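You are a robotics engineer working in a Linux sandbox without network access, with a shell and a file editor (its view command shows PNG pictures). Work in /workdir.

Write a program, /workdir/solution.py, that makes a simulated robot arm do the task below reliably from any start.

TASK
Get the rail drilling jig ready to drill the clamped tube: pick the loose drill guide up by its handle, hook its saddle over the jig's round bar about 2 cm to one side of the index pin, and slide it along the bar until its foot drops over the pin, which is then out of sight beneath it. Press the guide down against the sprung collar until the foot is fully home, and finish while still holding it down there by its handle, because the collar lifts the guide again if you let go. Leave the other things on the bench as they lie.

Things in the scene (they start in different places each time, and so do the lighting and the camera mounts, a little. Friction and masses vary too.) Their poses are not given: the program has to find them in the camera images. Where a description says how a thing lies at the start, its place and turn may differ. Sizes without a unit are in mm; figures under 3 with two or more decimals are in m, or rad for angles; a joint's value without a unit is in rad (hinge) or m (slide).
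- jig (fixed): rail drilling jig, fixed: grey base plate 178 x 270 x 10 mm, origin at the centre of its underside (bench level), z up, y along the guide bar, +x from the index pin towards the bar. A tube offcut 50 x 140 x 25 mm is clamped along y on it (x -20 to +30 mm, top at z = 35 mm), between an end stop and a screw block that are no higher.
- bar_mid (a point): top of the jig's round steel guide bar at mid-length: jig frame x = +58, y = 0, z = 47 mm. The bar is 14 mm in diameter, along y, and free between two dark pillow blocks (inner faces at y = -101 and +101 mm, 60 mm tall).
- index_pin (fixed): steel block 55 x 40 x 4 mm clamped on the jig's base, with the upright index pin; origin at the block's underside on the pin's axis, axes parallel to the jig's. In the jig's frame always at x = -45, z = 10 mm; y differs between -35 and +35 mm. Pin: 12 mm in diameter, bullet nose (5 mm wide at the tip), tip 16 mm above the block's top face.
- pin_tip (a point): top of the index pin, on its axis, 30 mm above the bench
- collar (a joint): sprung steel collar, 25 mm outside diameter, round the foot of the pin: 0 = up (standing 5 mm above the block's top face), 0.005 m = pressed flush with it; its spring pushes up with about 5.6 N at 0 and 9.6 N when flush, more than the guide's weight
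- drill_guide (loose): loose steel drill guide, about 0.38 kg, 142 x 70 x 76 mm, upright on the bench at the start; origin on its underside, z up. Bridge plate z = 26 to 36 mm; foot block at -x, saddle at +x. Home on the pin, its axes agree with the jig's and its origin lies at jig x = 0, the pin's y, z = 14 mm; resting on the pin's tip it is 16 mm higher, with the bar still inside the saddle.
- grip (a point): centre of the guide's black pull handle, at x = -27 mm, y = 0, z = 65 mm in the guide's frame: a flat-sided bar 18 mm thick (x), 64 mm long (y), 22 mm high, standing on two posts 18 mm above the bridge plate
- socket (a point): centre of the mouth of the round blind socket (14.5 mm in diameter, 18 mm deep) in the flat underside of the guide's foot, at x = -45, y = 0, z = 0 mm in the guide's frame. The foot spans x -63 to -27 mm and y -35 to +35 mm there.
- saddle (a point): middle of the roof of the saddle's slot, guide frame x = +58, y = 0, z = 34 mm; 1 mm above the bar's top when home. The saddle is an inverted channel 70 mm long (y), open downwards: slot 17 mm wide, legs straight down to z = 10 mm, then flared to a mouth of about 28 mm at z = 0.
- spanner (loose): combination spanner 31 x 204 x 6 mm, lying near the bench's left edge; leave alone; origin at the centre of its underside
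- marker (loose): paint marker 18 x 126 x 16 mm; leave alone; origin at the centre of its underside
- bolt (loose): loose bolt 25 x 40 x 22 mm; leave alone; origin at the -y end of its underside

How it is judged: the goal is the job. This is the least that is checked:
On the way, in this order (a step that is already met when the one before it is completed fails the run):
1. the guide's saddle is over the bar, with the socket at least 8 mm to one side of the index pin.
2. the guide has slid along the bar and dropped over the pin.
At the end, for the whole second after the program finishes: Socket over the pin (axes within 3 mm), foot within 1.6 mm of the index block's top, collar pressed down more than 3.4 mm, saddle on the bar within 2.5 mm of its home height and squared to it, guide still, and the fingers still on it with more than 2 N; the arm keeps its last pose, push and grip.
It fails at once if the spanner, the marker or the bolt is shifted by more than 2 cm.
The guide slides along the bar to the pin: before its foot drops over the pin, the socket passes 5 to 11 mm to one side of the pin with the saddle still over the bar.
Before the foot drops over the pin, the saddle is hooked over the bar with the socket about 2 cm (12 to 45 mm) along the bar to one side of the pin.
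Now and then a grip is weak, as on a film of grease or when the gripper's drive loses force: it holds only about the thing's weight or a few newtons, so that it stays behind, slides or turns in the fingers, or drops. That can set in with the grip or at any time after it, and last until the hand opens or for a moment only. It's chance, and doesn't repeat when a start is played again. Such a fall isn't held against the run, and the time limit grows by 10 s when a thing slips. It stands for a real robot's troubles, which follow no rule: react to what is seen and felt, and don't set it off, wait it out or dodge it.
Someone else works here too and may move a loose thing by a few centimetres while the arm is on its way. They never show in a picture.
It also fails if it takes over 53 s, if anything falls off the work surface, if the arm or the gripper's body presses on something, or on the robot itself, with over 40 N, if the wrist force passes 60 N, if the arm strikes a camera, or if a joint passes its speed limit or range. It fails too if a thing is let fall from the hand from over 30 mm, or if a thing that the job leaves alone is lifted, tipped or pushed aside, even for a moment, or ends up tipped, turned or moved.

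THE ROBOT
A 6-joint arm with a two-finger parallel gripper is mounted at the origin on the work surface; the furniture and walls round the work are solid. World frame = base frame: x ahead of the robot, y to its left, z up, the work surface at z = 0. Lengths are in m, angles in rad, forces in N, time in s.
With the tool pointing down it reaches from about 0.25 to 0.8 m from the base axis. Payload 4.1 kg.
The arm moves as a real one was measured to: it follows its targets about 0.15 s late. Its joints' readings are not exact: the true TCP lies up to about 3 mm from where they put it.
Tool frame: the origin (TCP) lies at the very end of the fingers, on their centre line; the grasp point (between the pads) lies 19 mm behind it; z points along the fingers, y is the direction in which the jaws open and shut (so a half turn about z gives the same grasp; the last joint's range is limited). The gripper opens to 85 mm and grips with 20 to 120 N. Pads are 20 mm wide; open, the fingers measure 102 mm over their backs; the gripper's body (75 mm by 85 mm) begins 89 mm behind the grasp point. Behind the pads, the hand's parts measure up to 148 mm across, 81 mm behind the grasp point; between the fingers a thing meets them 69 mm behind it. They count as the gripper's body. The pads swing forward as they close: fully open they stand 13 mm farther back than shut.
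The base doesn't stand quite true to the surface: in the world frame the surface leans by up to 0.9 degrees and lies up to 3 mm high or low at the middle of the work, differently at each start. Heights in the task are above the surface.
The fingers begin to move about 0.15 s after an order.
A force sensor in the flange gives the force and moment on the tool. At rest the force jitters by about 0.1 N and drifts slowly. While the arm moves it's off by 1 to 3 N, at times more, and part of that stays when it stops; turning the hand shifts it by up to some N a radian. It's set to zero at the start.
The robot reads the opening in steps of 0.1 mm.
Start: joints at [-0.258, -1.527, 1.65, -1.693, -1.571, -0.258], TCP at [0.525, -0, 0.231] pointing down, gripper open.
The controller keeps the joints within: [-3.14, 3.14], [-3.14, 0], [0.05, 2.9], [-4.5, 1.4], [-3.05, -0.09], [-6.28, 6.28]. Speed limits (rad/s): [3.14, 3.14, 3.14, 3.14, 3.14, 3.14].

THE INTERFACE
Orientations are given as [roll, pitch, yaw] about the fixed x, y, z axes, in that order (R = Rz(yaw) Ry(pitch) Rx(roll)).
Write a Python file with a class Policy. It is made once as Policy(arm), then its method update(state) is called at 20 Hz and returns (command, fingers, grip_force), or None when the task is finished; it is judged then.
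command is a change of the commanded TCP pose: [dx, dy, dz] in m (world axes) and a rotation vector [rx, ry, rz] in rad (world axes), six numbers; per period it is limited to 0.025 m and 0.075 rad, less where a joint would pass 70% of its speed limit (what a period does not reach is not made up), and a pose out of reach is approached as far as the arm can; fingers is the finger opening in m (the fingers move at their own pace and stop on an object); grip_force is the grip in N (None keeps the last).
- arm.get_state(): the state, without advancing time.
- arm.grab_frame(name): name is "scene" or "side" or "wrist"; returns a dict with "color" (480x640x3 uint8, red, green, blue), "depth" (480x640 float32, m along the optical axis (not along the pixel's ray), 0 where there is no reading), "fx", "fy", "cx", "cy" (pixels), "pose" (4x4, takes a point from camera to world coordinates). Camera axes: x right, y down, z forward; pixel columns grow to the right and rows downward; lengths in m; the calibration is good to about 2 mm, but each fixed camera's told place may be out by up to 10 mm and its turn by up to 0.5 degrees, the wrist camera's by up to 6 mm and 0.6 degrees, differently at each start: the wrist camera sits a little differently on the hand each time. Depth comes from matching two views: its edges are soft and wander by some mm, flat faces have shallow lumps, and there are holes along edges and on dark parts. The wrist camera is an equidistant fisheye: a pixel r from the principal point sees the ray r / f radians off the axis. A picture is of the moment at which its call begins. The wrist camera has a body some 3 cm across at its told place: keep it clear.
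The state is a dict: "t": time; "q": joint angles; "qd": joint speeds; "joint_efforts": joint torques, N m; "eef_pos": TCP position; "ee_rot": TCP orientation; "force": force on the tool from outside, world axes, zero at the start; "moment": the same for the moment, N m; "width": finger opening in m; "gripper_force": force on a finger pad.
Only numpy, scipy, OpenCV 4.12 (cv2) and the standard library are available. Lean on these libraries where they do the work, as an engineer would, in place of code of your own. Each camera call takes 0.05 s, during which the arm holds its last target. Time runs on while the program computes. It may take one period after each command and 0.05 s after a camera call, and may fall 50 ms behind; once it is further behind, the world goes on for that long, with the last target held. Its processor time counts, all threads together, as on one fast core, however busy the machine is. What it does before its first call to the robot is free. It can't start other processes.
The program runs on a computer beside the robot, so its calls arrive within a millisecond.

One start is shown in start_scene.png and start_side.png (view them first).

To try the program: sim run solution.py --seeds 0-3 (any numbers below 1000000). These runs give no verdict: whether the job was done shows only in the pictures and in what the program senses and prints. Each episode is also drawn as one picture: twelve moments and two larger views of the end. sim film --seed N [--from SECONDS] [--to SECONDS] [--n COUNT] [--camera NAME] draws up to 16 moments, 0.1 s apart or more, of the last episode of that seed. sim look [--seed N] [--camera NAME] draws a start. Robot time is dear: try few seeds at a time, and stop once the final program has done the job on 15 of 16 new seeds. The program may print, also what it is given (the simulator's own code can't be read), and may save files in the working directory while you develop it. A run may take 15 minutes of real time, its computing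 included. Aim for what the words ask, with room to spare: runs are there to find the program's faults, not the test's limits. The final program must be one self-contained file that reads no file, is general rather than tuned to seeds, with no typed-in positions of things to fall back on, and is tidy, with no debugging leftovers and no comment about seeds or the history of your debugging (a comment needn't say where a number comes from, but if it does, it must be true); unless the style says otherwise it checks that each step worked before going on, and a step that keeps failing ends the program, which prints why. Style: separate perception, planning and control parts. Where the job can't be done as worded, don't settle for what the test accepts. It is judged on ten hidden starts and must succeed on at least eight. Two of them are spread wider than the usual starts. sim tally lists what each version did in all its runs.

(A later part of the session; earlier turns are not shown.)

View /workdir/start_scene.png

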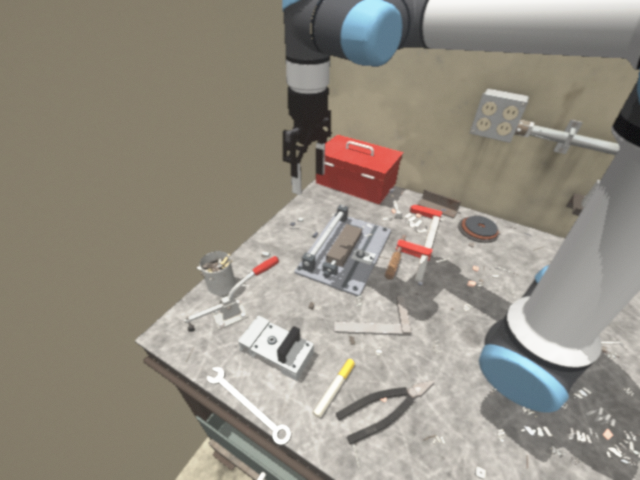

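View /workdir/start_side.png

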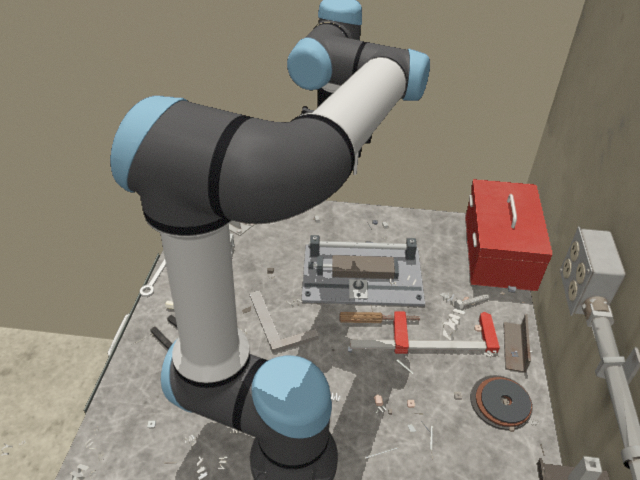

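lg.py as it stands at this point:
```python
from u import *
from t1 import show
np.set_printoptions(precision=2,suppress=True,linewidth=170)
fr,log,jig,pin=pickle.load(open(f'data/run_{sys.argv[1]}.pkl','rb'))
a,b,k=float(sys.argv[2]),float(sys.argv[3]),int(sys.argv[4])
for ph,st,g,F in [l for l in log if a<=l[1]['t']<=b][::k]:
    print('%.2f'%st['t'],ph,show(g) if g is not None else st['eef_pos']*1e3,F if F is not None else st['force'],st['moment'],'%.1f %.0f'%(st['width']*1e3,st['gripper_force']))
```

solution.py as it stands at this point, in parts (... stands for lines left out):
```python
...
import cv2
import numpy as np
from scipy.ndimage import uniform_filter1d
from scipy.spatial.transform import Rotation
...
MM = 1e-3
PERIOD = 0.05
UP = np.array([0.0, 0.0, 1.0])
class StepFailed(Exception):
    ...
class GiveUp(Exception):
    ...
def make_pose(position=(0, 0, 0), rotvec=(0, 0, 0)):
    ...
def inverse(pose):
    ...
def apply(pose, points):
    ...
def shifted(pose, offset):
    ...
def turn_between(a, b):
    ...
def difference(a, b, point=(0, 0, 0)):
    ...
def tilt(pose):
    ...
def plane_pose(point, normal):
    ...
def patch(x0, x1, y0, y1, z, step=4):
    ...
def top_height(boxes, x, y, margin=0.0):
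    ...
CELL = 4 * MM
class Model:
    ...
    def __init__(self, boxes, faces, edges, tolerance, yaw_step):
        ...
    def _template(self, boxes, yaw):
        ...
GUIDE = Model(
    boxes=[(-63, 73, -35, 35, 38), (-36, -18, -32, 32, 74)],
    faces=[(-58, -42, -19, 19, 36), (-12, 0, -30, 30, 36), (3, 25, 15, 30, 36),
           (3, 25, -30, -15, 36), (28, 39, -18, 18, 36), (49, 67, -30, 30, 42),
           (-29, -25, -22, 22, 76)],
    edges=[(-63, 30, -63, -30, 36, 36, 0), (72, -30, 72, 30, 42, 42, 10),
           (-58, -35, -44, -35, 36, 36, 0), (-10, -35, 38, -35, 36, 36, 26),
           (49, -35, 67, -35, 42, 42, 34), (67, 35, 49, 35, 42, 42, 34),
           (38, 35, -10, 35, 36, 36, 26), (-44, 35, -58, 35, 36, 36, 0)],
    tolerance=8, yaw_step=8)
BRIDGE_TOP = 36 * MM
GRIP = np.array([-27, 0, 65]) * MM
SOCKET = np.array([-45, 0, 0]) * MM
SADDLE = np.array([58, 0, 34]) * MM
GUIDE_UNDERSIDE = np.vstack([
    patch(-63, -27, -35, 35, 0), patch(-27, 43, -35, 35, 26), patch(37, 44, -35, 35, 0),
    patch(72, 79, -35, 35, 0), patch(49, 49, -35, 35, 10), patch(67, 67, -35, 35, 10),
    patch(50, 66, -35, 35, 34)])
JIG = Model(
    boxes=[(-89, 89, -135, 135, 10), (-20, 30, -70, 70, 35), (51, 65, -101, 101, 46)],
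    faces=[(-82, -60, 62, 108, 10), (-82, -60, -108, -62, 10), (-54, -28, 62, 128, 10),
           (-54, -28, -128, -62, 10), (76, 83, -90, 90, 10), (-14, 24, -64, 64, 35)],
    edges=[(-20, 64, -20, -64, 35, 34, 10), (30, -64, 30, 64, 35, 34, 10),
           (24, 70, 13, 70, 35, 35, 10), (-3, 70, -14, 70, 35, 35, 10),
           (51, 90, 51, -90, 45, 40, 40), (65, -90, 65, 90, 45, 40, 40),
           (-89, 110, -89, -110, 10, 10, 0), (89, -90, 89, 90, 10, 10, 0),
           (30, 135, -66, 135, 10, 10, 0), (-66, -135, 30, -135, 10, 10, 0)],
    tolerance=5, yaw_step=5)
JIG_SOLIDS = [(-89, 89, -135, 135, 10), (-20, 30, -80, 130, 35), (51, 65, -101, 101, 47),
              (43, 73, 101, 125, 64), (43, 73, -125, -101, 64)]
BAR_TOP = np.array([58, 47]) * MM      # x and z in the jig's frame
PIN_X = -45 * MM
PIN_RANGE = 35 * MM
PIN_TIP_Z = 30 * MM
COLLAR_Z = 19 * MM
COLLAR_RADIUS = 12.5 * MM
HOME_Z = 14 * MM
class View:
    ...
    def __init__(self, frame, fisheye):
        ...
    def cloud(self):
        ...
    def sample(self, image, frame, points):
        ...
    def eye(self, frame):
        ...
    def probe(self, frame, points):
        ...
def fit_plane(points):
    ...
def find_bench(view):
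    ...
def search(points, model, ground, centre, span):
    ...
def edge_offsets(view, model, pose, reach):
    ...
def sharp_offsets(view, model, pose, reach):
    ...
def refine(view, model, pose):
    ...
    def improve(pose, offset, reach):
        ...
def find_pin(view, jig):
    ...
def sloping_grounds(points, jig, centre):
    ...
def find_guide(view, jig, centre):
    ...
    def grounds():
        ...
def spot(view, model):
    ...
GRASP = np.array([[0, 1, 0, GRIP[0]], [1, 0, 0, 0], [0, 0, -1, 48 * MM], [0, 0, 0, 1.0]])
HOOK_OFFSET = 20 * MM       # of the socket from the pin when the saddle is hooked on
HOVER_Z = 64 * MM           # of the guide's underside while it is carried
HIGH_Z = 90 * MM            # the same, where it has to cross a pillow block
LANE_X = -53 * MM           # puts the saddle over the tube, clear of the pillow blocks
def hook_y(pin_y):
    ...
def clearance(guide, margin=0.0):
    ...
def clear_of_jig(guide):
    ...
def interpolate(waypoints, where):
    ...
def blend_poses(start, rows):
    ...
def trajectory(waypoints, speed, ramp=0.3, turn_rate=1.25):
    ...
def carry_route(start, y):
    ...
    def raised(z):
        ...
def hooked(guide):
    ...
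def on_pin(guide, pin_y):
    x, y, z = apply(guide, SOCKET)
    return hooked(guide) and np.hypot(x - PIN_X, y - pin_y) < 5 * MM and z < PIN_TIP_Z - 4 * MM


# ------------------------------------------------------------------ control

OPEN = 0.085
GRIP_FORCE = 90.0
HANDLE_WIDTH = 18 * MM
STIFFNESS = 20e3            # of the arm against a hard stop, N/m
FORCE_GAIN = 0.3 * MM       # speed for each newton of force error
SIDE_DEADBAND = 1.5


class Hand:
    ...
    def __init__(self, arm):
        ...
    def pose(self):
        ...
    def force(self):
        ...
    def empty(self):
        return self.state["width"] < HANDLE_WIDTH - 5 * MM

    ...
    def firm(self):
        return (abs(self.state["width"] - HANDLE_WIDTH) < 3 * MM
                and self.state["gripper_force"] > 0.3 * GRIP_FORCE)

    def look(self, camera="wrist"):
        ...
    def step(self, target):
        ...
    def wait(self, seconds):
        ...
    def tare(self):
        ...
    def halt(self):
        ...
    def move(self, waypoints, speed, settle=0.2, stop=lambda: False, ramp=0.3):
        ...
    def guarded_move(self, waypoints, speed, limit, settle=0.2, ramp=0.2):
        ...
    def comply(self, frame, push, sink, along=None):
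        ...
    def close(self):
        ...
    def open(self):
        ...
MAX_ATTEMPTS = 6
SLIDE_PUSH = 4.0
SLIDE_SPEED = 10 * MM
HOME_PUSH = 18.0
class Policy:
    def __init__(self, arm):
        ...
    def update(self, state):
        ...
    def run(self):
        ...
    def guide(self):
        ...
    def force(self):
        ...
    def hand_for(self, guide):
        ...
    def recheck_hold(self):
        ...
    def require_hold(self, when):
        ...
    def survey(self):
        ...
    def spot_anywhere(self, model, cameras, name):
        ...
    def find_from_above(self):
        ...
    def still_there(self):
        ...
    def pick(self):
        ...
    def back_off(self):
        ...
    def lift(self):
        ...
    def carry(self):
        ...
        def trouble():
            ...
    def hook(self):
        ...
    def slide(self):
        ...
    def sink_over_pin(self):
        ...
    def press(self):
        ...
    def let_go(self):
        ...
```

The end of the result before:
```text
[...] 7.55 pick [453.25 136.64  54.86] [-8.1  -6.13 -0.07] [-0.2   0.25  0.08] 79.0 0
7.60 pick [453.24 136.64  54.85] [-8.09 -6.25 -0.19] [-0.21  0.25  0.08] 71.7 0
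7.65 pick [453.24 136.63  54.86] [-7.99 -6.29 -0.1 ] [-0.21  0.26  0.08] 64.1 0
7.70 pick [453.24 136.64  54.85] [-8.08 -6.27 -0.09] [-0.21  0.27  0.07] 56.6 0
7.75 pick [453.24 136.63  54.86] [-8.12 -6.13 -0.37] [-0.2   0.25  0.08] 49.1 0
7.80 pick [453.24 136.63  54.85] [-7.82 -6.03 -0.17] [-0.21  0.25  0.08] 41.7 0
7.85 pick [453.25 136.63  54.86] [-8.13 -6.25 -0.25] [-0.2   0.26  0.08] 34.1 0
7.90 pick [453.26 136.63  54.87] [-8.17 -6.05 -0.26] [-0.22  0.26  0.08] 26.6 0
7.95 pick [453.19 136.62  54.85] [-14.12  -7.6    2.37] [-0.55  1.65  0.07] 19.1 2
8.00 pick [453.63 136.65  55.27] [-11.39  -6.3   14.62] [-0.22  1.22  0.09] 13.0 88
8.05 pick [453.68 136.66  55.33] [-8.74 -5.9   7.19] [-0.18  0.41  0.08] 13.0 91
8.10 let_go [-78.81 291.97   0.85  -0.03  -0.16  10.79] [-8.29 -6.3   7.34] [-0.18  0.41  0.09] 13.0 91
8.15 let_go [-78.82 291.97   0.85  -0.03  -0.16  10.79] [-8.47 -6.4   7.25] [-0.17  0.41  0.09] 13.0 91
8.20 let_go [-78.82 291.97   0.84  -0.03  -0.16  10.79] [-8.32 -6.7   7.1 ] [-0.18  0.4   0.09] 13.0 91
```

```bash
cd /workdir; python3 - <<'E'
s=open('solution.py').read()
s=s.replace('''self.state["width"] < HANDLE_WIDTH - 5 * MM''','''self.state["width"] < HANDLE_READS[0]''')
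s=s.replace('''(abs(self.state["width"] - HANDLE_WIDTH) < 3 * MM
                and self.state["gripper_force"] > 0.3 * GRIP_FORCE)''','''(HANDLE_READS[0] < self.state["width"] < HANDLE_READS[1]
                and self.state["gripper_force"] > 0.5 * GRIP_FORCE)''')
s=s.replace("HANDLE_WIDTH = 18 * MM","HANDLE_READS = (8 * MM, 20 * MM)    # opening on the handle; the fingers flex by some mm")
s=s.replace("GRIP_FORCE = 90.0","GRIP_FORCE = 80.0")
open('solution.py','w').write(s)
E
python3 mk.py; sim run dbg.py --seeds 0-0;  python3 lg.py 1 6 30 2
```

```text
seed 0: ran (19.52 s, 0.82 s of it while the program computed)
  peaks (forces smoothed over 0.04 s; joint_speed as a share of its limit): {'wrist_N': 14.61, 'joint_speed': 0.48}
  printed:
      6.27 pick d=1.7mm 0.6deg guide [-78.  291.7   0.7  -0.2  -0.2  11. ] F [-8.26 -6.91  6.7 ] w 13.5 gf 81
      7.02 lift d=0.5mm 0.2deg guide [-78.1 291.8  15.   -0.1   0.   11. ] F [-7.94 -6.53 -4.38] w 13.5 gf 80
      9.42 carry d=0.8mm 0.2deg guide [-1.4 15.  63.6  0.1  0.  -0.2] F [-7.72 -5.12 -4.16] w 13.5 gf 80
      10.07 hook d=0.3mm 0.3deg guide [-0.1 14.7 53.8 -0.2  0.1  0.1] F [-7.76 -5.51 -3.51] w 13.5 gf 80
      11.37 hook d=0.2mm 0.1deg guide [-0.6 14.9 35.9  0.   0.1  0.1] F [-8.11 -5.38 -3.74] w 13.5 gf 80
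      12.77 hook d=0.2mm 0.4deg guide [-0.4 15.2 29.5  0.4  0.2  0. ] F [-0.2  -0.35  5.25] w 13.5 gf 81
      15.57 slide d=0.2mm 0.4deg guide [-0.4 34.5 22.  -0.   0.1  0. ] F [ 0.49 -0.33  0.1 ] w 13.5 gf 80
      18.17 press d=0.1mm 0.3deg guide [ 0.1 34.5 13.8  0.2  0.1  0.3] F [-2.23  1.48 17.78] w 13.5 gf 82
    Done: the guide is held home on the pin.
    /workdir/data/run_1.pkl jig [ 540.7 -155.9    4.6    0.1    0.7   -3.4] pin 34.8
seed 0 drawn, picture: /workdir/pics/film_4_0.png
1 run
6.02 pick [451.94 136.06  55.05] [-8.16 -6.04  0.25] [-0.22  0.25  0.07] 34.1 0
6.12 pick [451.86 136.05  55.04] [-10.51  -7.22   0.54] [-0.4   0.73  0.07] 19.1 0
6.22 pick [452.35 136.07  55.5 ] [-8.77 -6.21  6.87] [-0.18  0.39  0.07] 13.5 81
6.37 lift [-77.99 291.73   0.72  -0.16  -0.22  10.95] [-8.29 -6.7   6.42] [-0.17  0.35  0.08] 13.5 81
6.47 lift [-78.35 291.7    0.79  -0.15  -0.16  10.95] [-7.65 -6.61 -2.31] [-0.19  0.05  0.07] 13.5 80
6.57 lift [-78.8  291.66   2.2   -0.15  -0.09  10.95] [-8.04 -7.03 -4.71] [-0.21  0.31  0.07] 13.5 80
6.67 lift [-78.71 291.69   5.72  -0.15  -0.1   10.95] [-7.28 -6.54 -4.54] [-0.21  0.3   0.07] 13.5 80
6.77 lift [-78.49 291.72   9.99  -0.15  -0.14  10.95] [-7.87 -6.84 -4.48] [-0.22  0.31  0.08] 13.5 80
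6.87 lift [-78.35 291.73  13.22  -0.16  -0.16  10.95] [-7.9  -6.28 -3.97] [-0.21  0.31  0.07] 13.5 80
6.97 lift [-78.33 291.75  14.76  -0.16  -0.17  10.95] [-8.06 -6.66 -4.16] [-0.22  0.3   0.06] 13.5 80
7.12 carry [-78.1  291.85  15.26  -0.14   0.01  11.01] [-7.82 -6.5  -4.47] [-0.22  0.3   0.07] 13.5 80
7.22 carry [-78.22 291.83  16.25  -0.14   0.03  11.01] [-7.89 -6.22 -5.08] [-0.21  0.3   0.07] 13.5 80
7.32 carry [-78.22 291.46  20.02  -0.14   0.05  10.98] [-7.58 -6.19 -4.82] [-0.15  0.31  0.08] 13.5 80
7.42 carry [-77.65 288.87  26.04  -0.13   0.05  10.75] [-8.52 -5.68 -4.58] [-0.1   0.33  0.08] 13.5 80
7.52 carry [-76.29 282.44  33.23  -0.12   0.05  10.16] [-7.69 -5.39 -4.49] [-0.07  0.32  0.07] 13.5 80
7.62 carry [-73.97 271.71  41.07  -0.11   0.05   9.19] [-7.92 -5.22 -4.32] [-0.05  0.31  0.08] 13.5 80
7.72 carry [-70.68 256.58  47.63  -0.09   0.03   7.82] [-7.81 -4.77 -4.  ] [-0.09  0.31  0.07] 13.5 80
7.82 carry [-66.83 238.11  52.1   -0.07   0.04   6.15] [-7.55 -4.84 -4.12] [-0.17  0.31  0.09] 13.5 80
7.92 carry [-62.85 218.4   55.63  -0.05   0.05   4.4 ] [-8.07 -3.61 -3.24] [-0.16  0.28  0.07] 13.5 80
8.02 carry [-59.24 198.34  58.6   -0.03   0.05   2.82] [-7.76 -5.79 -4.05] [-0.16  0.27  0.07] 13.5 80
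8.12 carry [-56.43 178.26  60.88  -0.01   0.05   1.57] [-8.09 -4.84 -3.51] [-0.18  0.28  0.08] 13.5 80
8.22 carry [-54.48 158.16  62.45   0.     0.05   0.7 ] [-8.18 -4.44 -3.62] [-0.15  0.26  0.07] 13.5 80
8.32 carry [-53.44 138.11  63.29   0.01   0.05   0.24] [-7.55 -5.19 -3.7 ] [-0.15  0.27  0.07] 13.5 80
8.42 carry [-53.05 118.09  63.6    0.01   0.04   0.07] [-7.88 -5.09 -3.49] [-0.16  0.3   0.07] 13.5 80
8.52 carry [-52.99  98.1   63.66   0.02   0.05   0.02] [-8.34 -4.56 -4.03] [-0.18  0.32  0.07] 13.5 80
8.62 carry [-52.37  78.57  63.62   0.02   0.06   0.  ] [-7.93 -6.41 -4.5 ] [-0.22  0.39  0.06] 13.5 80
8.72 carry [-49.28  60.75  63.72   0.02   0.05  -0.01] [-7.98 -5.64 -3.13] [-0.24  0.42  0.08] 13.5 80
8.82 carry [-42.57  45.47  63.77   0.02   0.05  -0.02] [-8.61 -4.95 -4.88] [-0.24  0.42  0.07] 13.5 80
8.92 carry [-32.67  33.24  63.83   0.02   0.05  -0.02] [-8.48 -5.74 -3.39] [-0.28  0.35  0.07] 13.5 80
9.02 carry [-21.59  24.78  63.81   0.02   0.05  -0.02] [-8.   -5.7  -3.75] [-0.27  0.29  0.08] 13.5 80
9.12 carry [-11.64  19.64  63.73   0.02   0.05  -0.01] [-7.69 -5.9  -3.71] [-0.23  0.22  0.07] 13.5 80
9.22 carry [-4.8  16.69 63.63  0.02  0.05 -0.01] [-7.57 -6.05 -4.2 ] [-0.23  0.2   0.08] 13.5 80
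9.32 carry [-1.63 15.39 63.61  0.02  0.05 -0.  ] [-7.52 -5.23 -4.1 ] [-0.2   0.26  0.07] 13.5 80
9.42 hook [-1.38 15.01 63.59  0.13  0.01 -0.19] [-7.72 -5.12 -4.16] [-0.17  0.3   0.08] 13.5 80
9.57 hook [-1.02 14.9  63.54  0.13  0.   -0.19] [-7.81 -5.17 -3.77] [-0.17  0.3   0.08] 13.5 80
9.67 hook [-0.87 14.85 62.51  0.11  0.   -0.17] [-8.13 -5.75 -3.36] [-0.18  0.31  0.08] 13.5 80
9.77 hook [-0.67 14.85 59.9   0.09  0.01 -0.12] [-8.1  -5.2  -3.37] [-0.18  0.31  0.07] 13.5 80
9.87 hook [-0.51 14.89 56.68  0.06  0.04 -0.06] [-7.77 -5.34 -4.01] [-0.17  0.3   0.08] 13.5 80
9.97 hook [-0.42 14.93 54.59  0.04  0.06 -0.02] [-8.17 -5.61 -4.05] [-0.18  0.31  0.08] 13.5 80
10.07 hook [-0.11 14.75 53.84 -0.22  0.08  0.08] [-7.76 -5.51 -3.51] [-0.17  0.31  0.08] 13.5 80
10.22 hook [-0.05 14.73 53.59 -0.22  0.08  0.08] [-7.79 -5.41 -3.42] [-0.16  0.31  0.07] 13.5 80
10.32 hook [-0.04 14.71 53.16 -0.22  0.07  0.08] [-7.67 -5.67 -3.37] [-0.17  0.3   0.07] 13.5 80
10.42 hook [-0.06 14.72 52.05 -0.2   0.07  0.08] [-7.75 -5.23 -3.06] [-0.17  0.29  0.08] 13.5 80
10.52 hook [-0.09 14.74 50.36 -0.18  0.07  0.07] [-7.64 -5.13 -3.59] [-0.17  0.31  0.07] 13.5 80
10.62 hook [-0.11 14.78 48.45 -0.15  0.07  0.06] [-7.48 -5.43 -3.29] [-0.17  0.31  0.07] 13.5 80
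10.72 hook [-0.15 14.79 46.47 -0.13  0.07  0.05] [-7.51 -5.45 -2.79] [-0.16  0.31  0.07] 13.5 80
10.82 hook [-0.16 14.81 44.49 -0.1   0.06  0.04] [-7.75 -5.6  -3.46] [-0.18  0.3   0.07] 13.5 80
10.92 hook [-0.2  14.84 42.49 -0.07  0.06  0.03] [-7.24 -5.3  -3.65] [-0.17  0.31  0.07] 13.5 80
11.02 hook [-0.21 14.84 40.5  -0.04  0.06  0.02] [-7.31 -5.45 -3.76] [-0.18  0.29  0.08] 13.5 80
11.12 hook [-0.25 14.86 38.53 -0.01  0.06  0.01] [-8.05 -5.76 -3.92] [-0.18  0.31  0.08] 13.5 80
11.22 hook [-0.29 14.88 36.95  0.01  0.06  0.01] [-8.14 -5.06 -4.52] [-0.18  0.31  0.07] 13.5 80
11.32 hook [-0.32 14.9  36.03  0.02  0.06  0.  ] [-8.04 -5.61 -4.  ] [-0.18  0.31  0.07] 13.5 80
11.47 hook [-0.59 14.92 35.74  0.01  0.1   0.13] [-8.03 -5.28 -3.93] [-0.18  0.31  0.07] 13.5 80
11.57 hook [-0.57 14.94 35.71  0.01  0.1   0.13] [0.1  0.05 0.08] [-0.17  0.32  0.07] 13.5 80
11.67 hook [-0.57 14.92 35.66  0.01  0.1   0.13] [-0.05 -0.33  0.17] [-0.18  0.31  0.08] 13.5 80
11.77 hook [-0.56 14.92 35.29  0.01  0.09  0.13] [ 0.2  -0.29  0.04] [-0.18  0.31  0.07] 13.5 80
11.87 hook [-0.57 14.93 34.74  0.01  0.1   0.13] [ 0.01 -0.28  0.12] [-0.18  0.3   0.07] 13.5 80
11.97 hook [-0.56 14.93 34.17  0.01  0.1   0.13] [ 0.5   0.14 -0.06] [-0.18  0.29  0.07] 13.5 80
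12.07 hook [-0.57 14.92 33.56  0.01  0.1   0.13] [ 0.8  -0.36 -0.01] [-0.19  0.3   0.07] 13.5 80
12.17 hook [-0.55 14.91 32.99  0.01  0.09  0.13] [ 0.41 -0.1  -0.07] [-0.18  0.3   0.07] 13.5 80
12.27 hook [-0.58 14.94 32.35  0.01  0.1   0.13] [ 0.1  -0.23  0.06] [-0.17  0.31  0.07] 13.5 80
12.37 hook [-0.57 14.92 31.77  0.01  0.1   0.13] [0.4  0.23 0.26] [-0.17  0.3   0.07] 13.5 80
12.47 hook [-0.57 14.92 31.16  0.01  0.1   0.13] [0.17 0.42 0.32] [-0.17  0.3   0.07] 13.5 80
12.57 hook [-0.58 14.93 30.56  0.01  0.1   0.13] [0.44 0.44 0.09] [-0.17  0.29  0.07] 13.5 80
12.67 hook [-0.57 14.93 29.97  0.01  0.1   0.13] [ 0.12 -0.11  0.18] [-0.17  0.3   0.08] 13.5 80
12.77 slide [-0.43 15.17 29.51  0.41  0.21  0.03] [-0.2  -0.35  5.25] [-0.18  0.63  0.09] 13.5 81
12.92 slide [-0.33 15.23 29.49  0.4   0.19  0.03] [-0.63 -0.53  5.85] [-0.2   0.78  0.12] 13.5 81
13.02 slide [-0.25 15.72 29.57  0.39  0.18  0.02] [ 0.79 -1.03  4.95] [-0.39  0.41  0.09] 13.5 81
13.12 slide [-0.26 16.62 29.59  0.39  0.18  0.02] [ 0.45 -0.83  4.62] [-0.37  0.38  0.09] 13.5 81
13.22 slide [-0.26 17.59 29.62  0.39  0.18  0.02] [ 0.33 -1.13  4.46] [-0.37  0.39  0.09] 13.5 81
13.32 slide [-0.28 18.59 29.63  0.39  0.18  0.02] [ 0.41 -1.62  4.15] [-0.37  0.39  0.09] 13.5 81
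13.42 slide [-0.28 19.6  29.64  0.39  0.18  0.02] [-0.03 -0.95  4.23] [-0.37  0.41  0.09] 13.5 81
13.52 slide [-0.27 20.59 29.66  0.39  0.18  0.02] [-0.12 -0.7   4.42] [-0.37  0.4   0.1 ] 13.5 81
13.62 slide [-0.27 21.58 29.67  0.39  0.18  0.02] [ 0.2  -1.12  4.06] [-0.39  0.38  0.09] 13.5 81
13.72 slide [-0.27 22.59 29.66  0.39  0.18  0.02] [ 0.16 -1.24  4.03] [-0.39  0.39  0.09] 13.5 81
13.82 slide [-0.27 23.57 29.67  0.39  0.18  0.02] [ 0.51 -1.47  4.21] [-0.42  0.39  0.09] 13.5 81
13.92 slide [-0.26 24.57 29.7   0.39  0.18  0.02] [-0.13 -1.3   4.33] [-0.41  0.41  0.1 ] 13.5 81
14.02 slide [-0.26 25.57 29.72  0.39  0.18  0.02] [ 0.1  -1.13  4.53] [-0.4   0.4   0.09] 13.5 81
14.12 slide [-0.28 26.57 29.69  0.39  0.18  0.02] [ 0.42 -1.38  4.3 ] [-0.4   0.39  0.09] 13.5 81
14.22 slide [-0.28 27.59 29.71  0.39  0.18  0.02] [ 0.22 -1.25  3.83] [-0.38  0.38  0.1 ] 13.5 81
14.32 slide [-0.32 28.61 29.67  0.39  0.19  0.02] [ 0.02 -0.93  3.48] [-0.36  0.38  0.1 ] 13.5 80
14.42 slide [-0.38 29.67 29.58  0.4   0.2   0.02] [ 0.49 -0.72  2.24] [-0.31  0.34  0.08] 13.5 80
14.52 slide [-0.51 30.8  29.39  0.42  0.22  0.03] [ 0.16 -0.35 -0.05] [-0.19  0.32  0.08] 13.5 80
14.62 slide [-0.56 31.83 29.2   0.42  0.23  0.02] [ 0.35 -0.73 -0.13] [-0.2   0.3   0.08] 13.5 80
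14.72 slide [-0.56 32.83 29.    0.42  0.23  0.03] [ 0.33 -0.65 -0.17] [-0.19  0.3   0.08] 13.5 80
14.82 slide [-0.56 33.81 28.75  0.42  0.23  0.02] [ 0.22 -0.41 -0.09] [-0.19  0.31  0.08] 13.5 80
14.92 slide [-0.54 34.48 28.26  0.42  0.23  0.03] [ 0.6  -0.73 -0.25] [-0.18  0.3   0.07] 13.5 80
15.02 slide [-0.56 34.7  27.41  0.42  0.23  0.03] [ 0.03 -0.53 -0.17] [-0.18  0.3   0.08] 13.5 80
15.12 slide [-0.57 34.75 26.44  0.42  0.23  0.03] [ 0.2  -0.32  0.14] [-0.19  0.32  0.08] 13.5 80
15.22 slide [-0.57 34.76 25.46  0.42  0.23  0.03] [ 0.31 -0.33  0.15] [-0.19  0.32  0.08] 13.5 80
15.32 slide [-0.58 34.79 24.45  0.43  0.24  0.03] [ 0.36 -0.47  0.24] [-0.19  0.3   0.07] 13.5 80
15.42 slide [-0.57 34.78 23.46  0.42  0.23  0.03] [-0.22 -0.44  0.23] [-0.19  0.3   0.08] 13.5 80
15.52 slide [-0.57 34.78 22.46  0.42  0.23  0.03] [-0.16 -0.54  0.21] [-0.18  0.31  0.08] 13.5 80
15.67 press [-0.4  34.5  21.08 -0.01  0.15  0.05] [ 0.74 -0.09 -0.2 ] [-0.18  0.29  0.07] 13.5 80
15.77 press [-0.39 34.48 20.42 -0.01  0.15  0.05] [ 0.77 -0.08  0.34] [-0.17  0.27  0.07] 13.5 80
15.87 press [-0.37 34.48 19.71 -0.01  0.14  0.05] [0.43 0.38 0.17] [-0.15  0.26  0.06] 13.5 80
15.97 press [-0.37 34.51 18.91 -0.01  0.14  0.05] [0.26 0.7  3.45] [-0.07  0.36  0.06] 13.5 80
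16.07 press [-0.17 34.38 18.48 -0.03  0.1   0.05] [-0.37  0.36  5.62] [0.01 0.66 0.07] 13.5 81
16.17 press [-0.13 34.38 17.99 -0.03  0.1   0.05] [-0.68  0.54  6.23] [0.03 0.7  0.06] 13.5 81
16.27 press [-0.11 34.38 17.61 -0.03  0.09  0.05] [-0.76  0.24  6.75] [0.05 0.73 0.07] 13.5 81
16.37 press [-0.1  34.38 17.26 -0.03  0.09  0.05] [-0.99  0.38  7.07] [0.04 0.76 0.06] 13.5 81
16.47 press [-0.1  34.37 16.92 -0.03  0.09  0.05] [-1.19  0.51  7.11] [0.06 0.78 0.07] 13.5 81
16.57 press [-0.1  34.37 16.6  -0.03  0.09  0.05] [-0.75  0.9   7.38] [0.08 0.78 0.07] 13.5 81
16.67 press [-0.07 34.36 16.31 -0.04  0.09  0.05] [-1.01  0.81  7.59] [0.08 0.81 0.07] 13.5 81
16.77 press [-0.07 34.36 16.01 -0.04  0.08  0.05] [-1.22  0.57  7.63] [0.09 0.82 0.07] 13.5 81
16.87 press [-0.05 34.35 15.71 -0.04  0.08  0.05] [-0.96  0.84  7.85] [0.1  0.85 0.07] 13.5 81
16.97 press [-0.06 34.36 15.41 -0.04  0.08  0.05] [-1.21  0.38  8.05] [0.1  0.87 0.07] 13.5 81
17.07 press [-0.04 34.35 15.13 -0.04  0.08  0.05] [-1.04  0.47  8.45] [0.13 0.88 0.06] 13.5 81
17.17 press [-0.03 34.35 14.85 -0.04  0.08  0.05] [-1.21  0.62  8.96] [0.13 0.9  0.07] 13.5 81
17.27 press [-0.02 34.34 14.58 -0.04  0.07  0.05] [-1.17  0.72  8.79] [0.13 0.92 0.07] 13.5 81
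17.37 press [-0.02 34.33 14.3  -0.04  0.08  0.05] [-1.29  0.58  9.01] [0.14 0.93 0.07] 13.5 81
17.47 press [-0.02 34.33 14.03 -0.04  0.07  0.05] [-1.22  0.15  9.3 ] [0.14 0.95 0.08] 13.5 81
17.57 press [ 0.11 34.29 13.9  -0.05  0.05  0.05] [-1.76  0.85 11.69] [0.21 1.05 0.06] 13.5 81
17.67 press [ 0.26 34.24 13.88 -0.06  0.03  0.05] [-2.36  0.68 14.95] [0.27 1.21 0.07] 13.5 82
17.77 press [ 0.36 34.17 13.86 -0.07  0.01  0.05] [-2.79  1.   16.59] [0.32 1.32 0.07] 13.5 82
17.87 press [ 0.4  34.13 13.86 -0.08 -0.    0.05] [-2.73  1.03 17.75] [0.36 1.37 0.06] 13.5 82
17.97 press [ 0.4  34.14 13.84 -0.08 -0.01  0.05] [-2.88  1.08 17.99] [0.37 1.38 0.06] 13.5 82
18.07 press [ 0.38 34.13 13.84 -0.08 -0.01  0.05] [-2.61  1.48 18.18] [0.35 1.31 0.06] 13.5 82
18.17 press [ 0.08 34.48 13.75  0.17  0.1   0.26] [-2.23  1.48 17.78] [0.33 1.22 0.06] 13.5 82
```

View /workdir/pics/film_4_0.png

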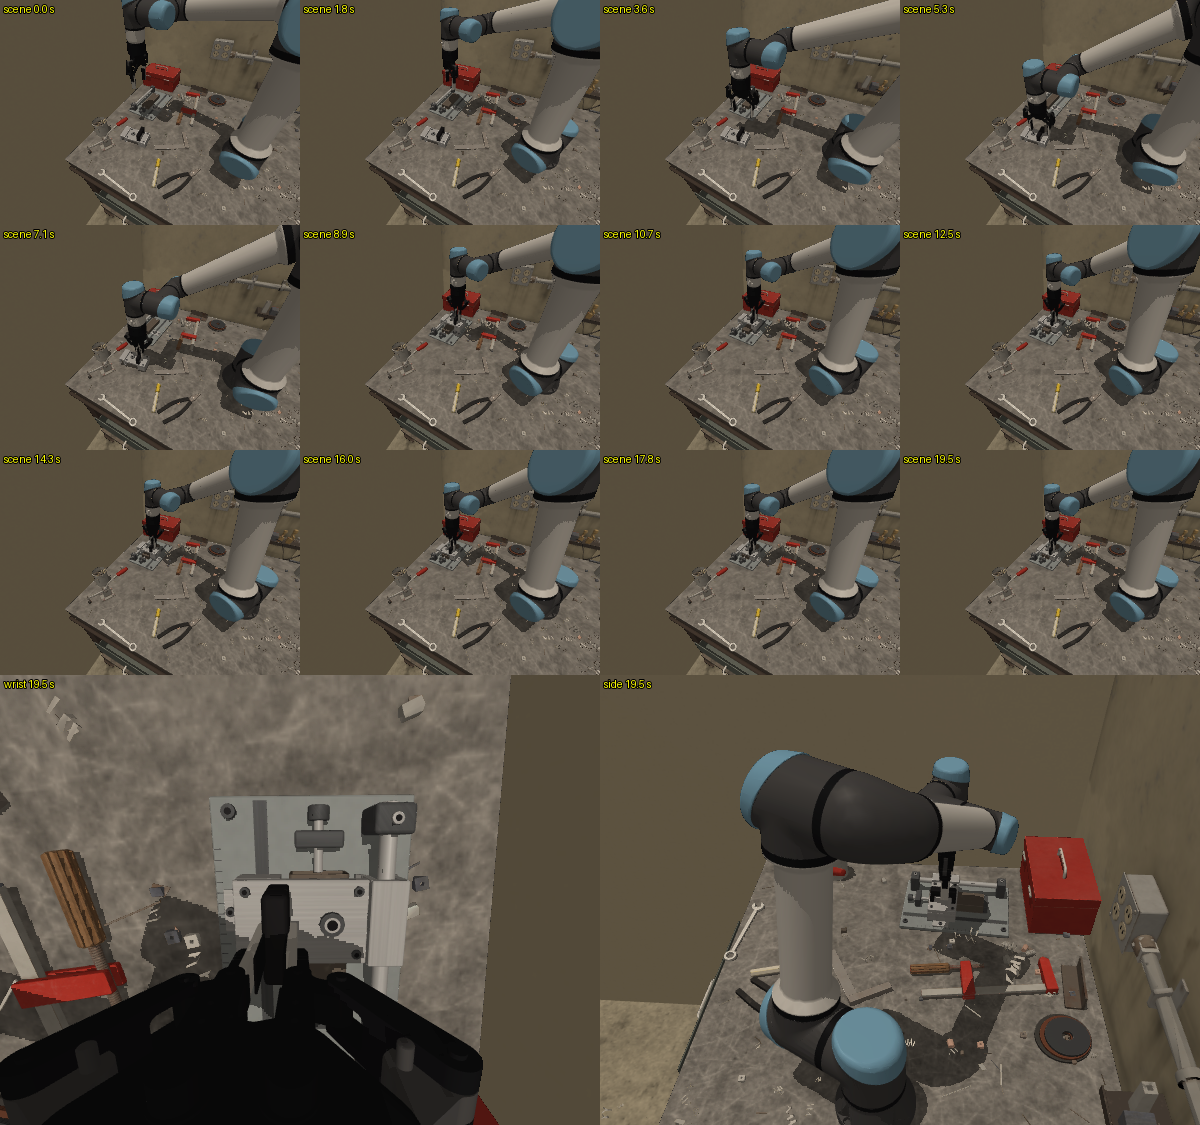

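```bash
cd /workdir; sim run dbg.py --seeds 1-5
```

```text
seed 1: ran (20.62 s, 0.82 s of it while the program computed)
  peaks (forces smoothed over 0.04 s; joint_speed as a share of its limit): {'wrist_N': 15.47, 'joint_speed': 0.47}
  printed:
      6.67 pick d=3.1mm 0.4deg guide [-81.5 417.    2.   -0.2  -0.2  13.5] F [-0.44  7.09  7.39] w 13.5 gf 82
      7.42 lift d=0.2mm 0.1deg guide [-82.  416.9  16.4  -0.2  -0.1  13.4] F [-0.17  6.95 -3.55] w 13.5 gf 80
      10.52 carry d=0.3mm 0.2deg guide [-1.  -9.9 63.6 -0.1 -0.   0.1] F [ 0.97  6.53 -2.89] w 13.5 gf 80
      11.12 hook d=0.7mm 0.3deg guide [-0.9 -9.8 54.1  0.2  0.   0.2] F [ 1.02  6.49 -3.01] w 13.5 gf 80
      12.42 hook d=0.1mm 0.2deg guide [ -0.3 -10.2  35.9  -0.1  -0.    0.1] F [ 0.86  6.05 -2.43] w 13.5 gf 81
      13.92 hook d=0.2mm 0.4deg guide [ -0.3 -10.7  29.2  -0.2   0.2  -0.3] F [-0.7   1.49  6.71] w 13.5 gf 81
      16.67 slide d=0.1mm 0.1deg guide [ -0.5 -30.   21.8  -0.2   0.2  -0.1] F [-0.11  0.03 -0.39] w 13.5 gf 80
      19.27 press d=0.1mm 0.3deg guide [  0.1 -30.2  13.   -0.    0.1  -0.2] F [-2.47  1.3  17.82] w 13.5 gf 82
    Done: the guide is held home on the pin.
    /workdir/data/run_4.pkl jig [ 563.3 -165.     2.5   -0.5    1.    -2.1] pin -30.2
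seed 2: ran (19.21 s, 0.81 s of it while the program computed)
  peaks (forces smoothed over 0.04 s; joint_speed as a share of its limit): {'wrist_N': 14.89, 'joint_speed': 0.51}; upsets: ['drill_guide was moved 19 mm at 3.1 s']
  printed:
      6.16 pick d=1.7mm 0.3deg guide [-43.9 261.8   1.1   0.   -0.2  -0.8] F [-1.85  1.66  7.1 ] w 13.9 gf 80
      6.91 lift d=0.1mm 0.2deg guide [-44.3 261.6  15.5  -0.1  -0.2  -0.9] F [-0.78  1.79 -4.82] w 13.9 gf 79
      9.26 carry d=0.1mm 0.3deg guide [-1.  -8.1 63.6  0.3  0.1 -0.2] F [-0.9   1.86 -4.96] w 13.9 gf 79
      9.91 hook d=0.1mm 0.3deg guide [-0.3 -8.6 53.8 -0.2 -0.   0. ] F [-0.84  1.38 -4.5 ] w 13.9 gf 79
      11.21 hook d=0.0mm 0.2deg guide [-0.5 -8.3 35.8 -0.   0.1  0.2] F [-0.58  1.48 -3.9 ] w 13.9 gf 79
      12.61 hook d=0.1mm 0.4deg guide [-0.3 -8.1 29.4  0.3  0.2  0.1] F [-0.95 -1.07  5.91] w 13.9 gf 80
      15.41 slide d=0.0mm 0.3deg guide [-0.4 11.2 21.9 -0.   0.1  0.1] F [0.31 0.14 0.  ] w 13.9 gf 79
      17.86 press d=0.2mm 0.5deg guide [-0.2 11.1 13.8  0.1  0.4  0. ] F [-2.62  1.14 17.44] w 13.9 gf 81
    Done: the guide is held home on the pin.
    /workdir/data/run_3.pkl jig [ 481.7 -151.9   -2.5    0.4   -0.1  -15. ] pin 11.5
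seed 3: ran (19.36 s, 0.81 s of it while the program computed)
  peaks (forces smoothed over 0.04 s; joint_speed as a share of its limit): {'wrist_N': 14.84, 'joint_speed': 0.41}; upsets: ['drill_guide was moved 25 mm at 1.7 s']
  printed:
      6.11 pick d=0.4mm 0.2deg guide [-108.7  259.7    1.7   -0.3   -0.    40.1] F [-2.83 -1.21  5.81] w 13.5 gf 81
      6.86 lift d=0.1mm 0.1deg guide [-109.   259.6   16.    -0.4    0.    40.1] F [-2.4  -1.05 -4.33] w 13.5 gf 80
      9.31 carry d=0.6mm 0.4deg guide [-0.8 -5.1 63.6  0.1  0.1 -0.4] F [-2.43 -0.36 -3.77] w 13.5 gf 81
      9.96 hook d=0.3mm 0.3deg guide [-0.3 -5.7 53.9 -0.2  0.  -0.2] F [-1.88 -0.45 -3.41] w 13.5 gf 81
      11.26 hook d=0.4mm 0.4deg guide [-0.6 -5.7 35.9  0.3  0.1  0.3] F [-1.66 -0.46 -3.53] w 13.5 gf 81
      12.61 hook d=0.3mm 0.4deg guide [-0.4 -5.6 29.9  0.   0.2  0.1] F [-1.06  1.19  6.33] w 13.5 gf 81
      15.46 slide d=0.3mm 0.3deg guide [ -0.4 -25.7  21.5   0.2   0.1   0.2] F [0.1  0.24 0.05] w 13.5 gf 81
      18.01 press d=0.3mm 0.4deg guide [ -0.1 -25.6  13.7  -0.    0.3   0.1] F [-2.65  2.44 17.77] w 13.5 gf 82
    Done: the guide is held home on the pin.
    /workdir/data/run_2.pkl jig [577.6 -27.2   2.   -0.   -0.6 -11.5] pin -25.7
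seed 4: ran (19.82 s, 0.82 s of it while the program computed)
  peaks (forces smoothed over 0.04 s; joint_speed as a share of its limit): {'wrist_N': 13.76, 'joint_speed': 0.48}
  printed:
      6.32 pick d=1.1mm 0.6deg guide [-75.1 297.5   1.8   0.2  -0.1  -9.4] F [ 3.24 -0.55  6.61] w 14.1 gf 81
      7.07 lift d=1.6mm 0.2deg guide [-76.9 297.6  16.1  -0.   -0.2  -9.4] F [ 3.74 -0.7  -4.77] w 14.1 gf 80
      9.67 carry d=0.1mm 0.3deg guide [ -1.  -14.7  63.5   0.3   0.2   0.1] F [ 4.59 -0.02 -4.24] w 14.1 gf 80
      10.27 hook d=0.2mm 0.1deg guide [ -0.7 -15.2  54.1  -0.1   0.2   0.1] F [ 4.16 -0.07 -4.29] w 14.1 gf 80
      11.62 hook d=0.1mm 0.1deg guide [ -0.3 -15.1  35.7   0.    0.   -0. ] F [ 4.28 -0.13 -4.35] w 14.1 gf 80
      13.07 hook d=0.1mm 0.2deg guide [ -0.2 -15.1  29.2   0.    0.1  -0.1] F [-1.39 -0.77  7.4 ] w 14.1 gf 80
      15.87 slide d=0.2mm 0.2deg guide [-0.2  4.7 22.  -0.1  0.1 -0.2] F [-0.07 -0.42  0.52] w 14.1 gf 80
      18.47 press d=0.2mm 0.3deg guide [-0.   4.6 13.6 -0.1  0.2 -0.2] F [-2.55  1.6  17.54] w 14.1 gf 82
    Done: the guide is held home on the pin.
    /workdir/data/run_5.pkl jig [ 530.3 -145.5    0.3   -0.7    0.7  -10.2] pin 4.8
seed 5: ran (19.07 s, 0.77 s of it while the program computed)
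  peaks (forces smoothed over 0.04 s; joint_speed as a share of its limit): {'wrist_N': 14.56, 'joint_speed': 0.46}
  printed:
      6.02 pick d=2.0mm 0.3deg guide [-154.5  227.7    0.9   -0.4   -0.1   24.7] F [-0.64 -4.02  6.46] w 14.0 gf 81
      6.77 lift d=0.8mm 0.0deg guide [-154.1  228.1   15.3   -0.4   -0.1   24.7] F [-0.09 -4.51 -3.92] w 14.0 gf 79
      9.07 carry d=1.1mm 0.2deg guide [-2.  16.7 63.5  0.2  0.1 -0. ] F [-1.2  -3.05 -3.6 ] w 14.0 gf 79
      9.67 hook d=0.1mm 0.0deg guide [-0.6 16.4 54.1  0.   0.1 -0. ] F [-0.6  -3.14 -3.  ] w 14.0 gf 79
      11.02 hook d=0.1mm 0.2deg guide [-0.4 16.2 35.7 -0.1  0.   0.1] F [-1.13 -3.35 -3.15] w 14.0 gf 79
      12.37 hook d=0.2mm 0.5deg guide [-0.1 16.5 29.8  0.3  0.1  0.1] F [-1.35 -0.82  6.6 ] w 14.0 gf 80
      15.22 slide d=0.1mm 0.3deg guide [-0.1 35.8 21.7  0.1 -0.1  0.1] F [-0.67 -0.36 -0.22] w 14.0 gf 79
      17.72 press d=0.2mm 0.4deg guide [ 0.2 35.6 14.  -0.1  0.1 -0. ] F [-2.67  0.6  17.32] w 14.0 gf 81
    Done: the guide is held home on the pin.
    /workdir/data/run_6.pkl jig [ 582.8 -117.6   -4.     0.4    0.2  -15.5] pin 36.3
seed 1 drawn, picture: /workdir/pics/film_9_1.png
seed 2 drawn, picture: /workdir/pics/film_9_2.png
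seed 3 drawn, picture: /workdir/pics/film_9_3.png
seed 4 drawn, picture: /workdir/pics/film_9_4.png
seed 5 drawn, picture: /workdir/pics/film_9_5.png
5 run
```

```bash
cd /workdir; cat > inj.sh <<'E'
#!/bin/bash
# usage: inj.sh seed phase delay mode(weak|grease|drop|blip) extra_mm
cat > /tmp/inj.py <<F
PH,DELAY,MODE,EXTRA='$2',$3,'$4',${5:-5.0}
_upd=Policy.update
def spoof(s,st):
    if getattr(s,'act',0)==1 and MODE=='grease' and st['width']>0.008:
        st=dict(st); st['gripper_force']=80.; st['width']=s.w0
    return st
def inject(s,r):
    a=getattr(s,'act',0); t=s.hand.state['t']
    if a==0 and s.phase==PH and t-s.t0>=DELAY:
        s.act=a=1; s.ti=t; s.w0=s.hand.state['width']; print('  INJECT',t,show(s.guide))
        g=s.rec.get_state; s.rec.get_state=lambda: spoof(s,g())
    if a==1:
        if r[1]>0.05 or (MODE=='drop' and t-s.ti>0.35) or (MODE=='blip' and t-s.ti>0.12): s.act=2
        else: return r[0],(0.03 if MODE=='drop' else s.w0+EXTRA*1e-3),20.
    return r
Policy.inject=inject
Policy.update=lambda s,st:_upd(s,spoof(s,st))
F
python3 mk.py /tmp/inj.py; sim run dbg.py --seeds $1-$1
E
chmod +x inj.sh; ./inj.sh 6 carry 0.9 drop; ./inj.sh 7 carry 1.65 drop; ./inj.sh 8 hook 1.0 grease 4.6
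```

```text
seed 6: ran (25.06 s, 0.76 s of it while the program computed)
  peaks (forces smoothed over 0.04 s; joint_speed as a share of its limit): {'wrist_N': 15.49, 'joint_speed': 0.42}
  printed:
      6.11 pick d=2.3mm 0.5deg guide [-133.5  283.6    2.3   -0.3   -0.2   22.2] F [-6.04 -3.64  7.31] w 13.4 gf 82
      6.86 lift d=0.1mm 0.1deg guide [-133.8  283.5   16.8   -0.3   -0.2   22.1] F [-4.99 -3.53 -3.44] w 13.4 gf 81
      INJECT 7.7583 [-87.5 219.4  55.2  -0.1  -0.1   9.6]
    8.0 s: the grip gave way while the guide was carried.
      8.16 let_go d=57.0mm 6.1deg guide [-67.6 170.8   6.9  -1.3  -4.4  -2.7] F [-5.46 -2.09  0.28] w 30.0 gf 0
      12.01 pick d=0.4mm 0.6deg guide [-70.7 172.4   6.7  -0.1  -4.6  -2.3] F [-5.11 -1.93  4.06] w 13.2 gf 82
      13.16 lift d=0.1mm 0.4deg guide [-73.4 172.2  41.2  -0.3  -4.9  -2.4] F [-4.79 -2.24 -4.03] w 13.2 gf 82
      15.11 carry d=0.2mm 0.2deg guide [-0.8 -6.5 63.7  0.1  0.1  0.1] F [-5.42 -1.8  -3.11] w 13.2 gf 82
      15.76 hook d=0.2mm 0.1deg guide [-0.1 -6.6 54.   0.   0.1 -0.1] F [-5.12 -1.87 -2.96] w 13.2 gf 82
      17.11 hook d=0.2mm 0.1deg guide [-0.4 -6.8 35.8 -0.1  0.  -0. ] F [-4.83 -1.99 -2.59] w 13.2 gf 82
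      18.41 hook d=0.1mm 0.2deg guide [-0.4 -7.  30.2 -0.2  0.1 -0.1] F [-1.08  0.61  7.09] w 13.2 gf 82
      21.31 slide d=0.2mm 0.4deg guide [ -0.4 -26.4  21.7   0.1  -0.    0. ] F [ 0.55 -0.13  0.12] w 13.2 gf 82
      23.71 press d=0.1mm 0.4deg guide [ -0.  -26.7  14.1  -0.1   0.2  -0. ] F [-2.45  0.43 17.45] w 13.2 gf 83
    Done: the guide is held home on the pin.
    /workdir/data/run_7.pkl jig [517.8 -15.3   6.   -0.4   0.8  -5.1] pin -26.7
seed 6 drawn, picture: /workdir/pics/film_10_6.png
1 run
seed 7: ran (26.61 s, 0.91 s of it while the program computed)
  peaks (forces smoothed over 0.04 s; joint_speed as a share of its limit): {'wrist_N': 14.34, 'joint_speed': 0.48}
  printed:
      6.55 pick d=1.3mm 0.6deg guide [ 21.9 327.    3.    0.1  -0.1  -6.8] F [-4.18  1.39 10.36] w 13.5 gf 81
      7.30 lift d=0.2mm 0.3deg guide [ 21.5 326.8  17.4  -0.3  -0.   -6.8] F [-2.99  1.77 -4.65] w 13.5 gf 79
      INJECT 9.0 [-52.7 112.9  63.7   0.    0.   -0. ]
    9.8 s: the grip gave way while the guide was carried.
      14.21 pick d=1.0mm 0.7deg guide [-77.1  44.9  15.3  -0.1 -15.1  21.6] F [-5.84  1.34  6.94] w 13.5 gf 81
      15.36 lift d=0.2mm 0.2deg guide [-85.7  41.6  48.4  -0.2 -14.9  21.6] F [-4.39  0.64 -5.47] w 13.5 gf 80
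      16.66 carry d=0.4mm 0.2deg guide [-1.2 18.6 63.7 -0.1 -0.1  0.1] F [-3.47  1.35 -4.24] w 13.5 gf 80
      17.26 hook d=0.1mm 0.2deg guide [-0.4 18.7 54.1  0.2  0.  -0.1] F [-3.38  1.22 -4.42] w 13.5 gf 80
      18.61 hook d=0.1mm 0.1deg guide [-0.4 18.5 35.7  0.   0.  -0. ] F [-3.44  1.24 -4.34] w 13.5 gf 80
      19.96 hook d=0.1mm 0.1deg guide [-0.4 18.4 29.7 -0.   0.1 -0.1] F [-0.72  1.42  6.36] w 13.5 gf 80
      22.81 slide d=0.1mm 0.1deg guide [-0.4 -1.5 21.8 -0.   0.1  0. ] F [ 0.52  0.11 -0.32] w 13.5 gf 80
      25.26 press d=0.2mm 0.4deg guide [-0.2 -1.8 13.6  0.2  0.2  0.1] F [-1.63  2.04 17.72] w 13.5 gf 82
    Done: the guide is held home on the pin.
    /workdir/data/run_8.pkl jig [ 475.8 -137.3    2.4    0.    -0.5   11.8] pin -1.7
seed 7 drawn, picture: /workdir/pics/film_11_7.png
1 run
seed 8: ran (27.38 s, 0.93 s of it while the program computed)
  peaks (forces smoothed over 0.04 s; joint_speed as a share of its limit): {'wrist_N': 14.93, 'joint_speed': 0.45}; upsets: ['drill_guide was moved 16 mm at 3.3 s']
  printed:
      6.32 pick d=1.0mm 0.1deg guide [-161.7  267.6    7.    -7.4    0.1    1.6] F [7.7  3.06 6.93] w 13.8 gf 80
      7.07 lift d=0.1mm 0.1deg guide [-162.   269.3   21.4   -7.5    0.1    1.6] F [ 6.98  2.36 -3.63] w 13.8 gf 79
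      9.57 carry d=0.2mm 0.1deg guide [-0.9 18.6 63.5  0.1  0.  -0. ] F [ 6.62  2.43 -3.43] w 13.8 gf 79
      10.17 hook d=0.1mm 0.1deg guide [-0.4 18.3 54.2 -0.1  0.  -0. ] F [ 6.5   2.15 -3.07] w 13.8 gf 79
      INJECT 10.5667 [-0.3 18.3 51.3 -0.1  0.   0. ]
    10.9 s: the guide met something on its way down over the bar.
      11.07 let_go d=17.9mm 8.0deg guide [-1.9 10.3 27.3 -7.8  2.   0. ] F [ 8.31  2.09 -1.15] w 13.8 gf 80
      15.33 pick d=0.4mm 0.2deg guide [-3.1 12.  23.5 -0.2  9.3  2.4] F [7.37 2.23 3.35] w 13.6 gf 80
      16.48 lift d=0.3mm 0.2deg guide [ 2.5 12.3 57.5 -0.4  9.4  2.4] F [ 7.14  2.32 -4.47] w 13.6 gf 80
      17.38 carry d=0.1mm 0.1deg guide [-0.2 18.2 63.8 -0.   0.2  0.1] F [ 7.19  1.8  -3.35] w 13.6 gf 80
      17.98 hook d=0.1mm 0.2deg guide [-0.4 18.5 54.2  0.1  0.1 -0. ] F [ 7.26  1.8  -3.11] w 13.6 gf 80
      19.33 hook d=0.2mm 0.1deg guide [-0.4 18.3 35.7 -0.  -0.   0. ] F [ 6.88  1.78 -3.25] w 13.6 gf 80
      20.63 hook d=0.3mm 0.2deg guide [-0.2 18.1 30.1 -0.1  0.2 -0. ] F [-0.53  0.82  5.35] w 13.6 gf 80
      23.53 slide d=0.2mm 0.3deg guide [-0.4 -1.4 21.6  0.1  0.1  0. ] F [-0.15 -0.28 -0.47] w 13.6 gf 80
      26.03 press d=0.1mm 0.4deg guide [ 0.  -1.8 13.9 -0.1  0.2 -0. ] F [-2.34  1.47 17.8 ] w 13.6 gf 82
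    Done: the guide is held home on the pin.
    /workdir/data/run_9.pkl jig [ 572.3 -108.5    1.1   -0.5    0.1   -4.2] pin -1.7
seed 8 drawn, picture: /workdir/pics/film_12_8.png
1 run
```

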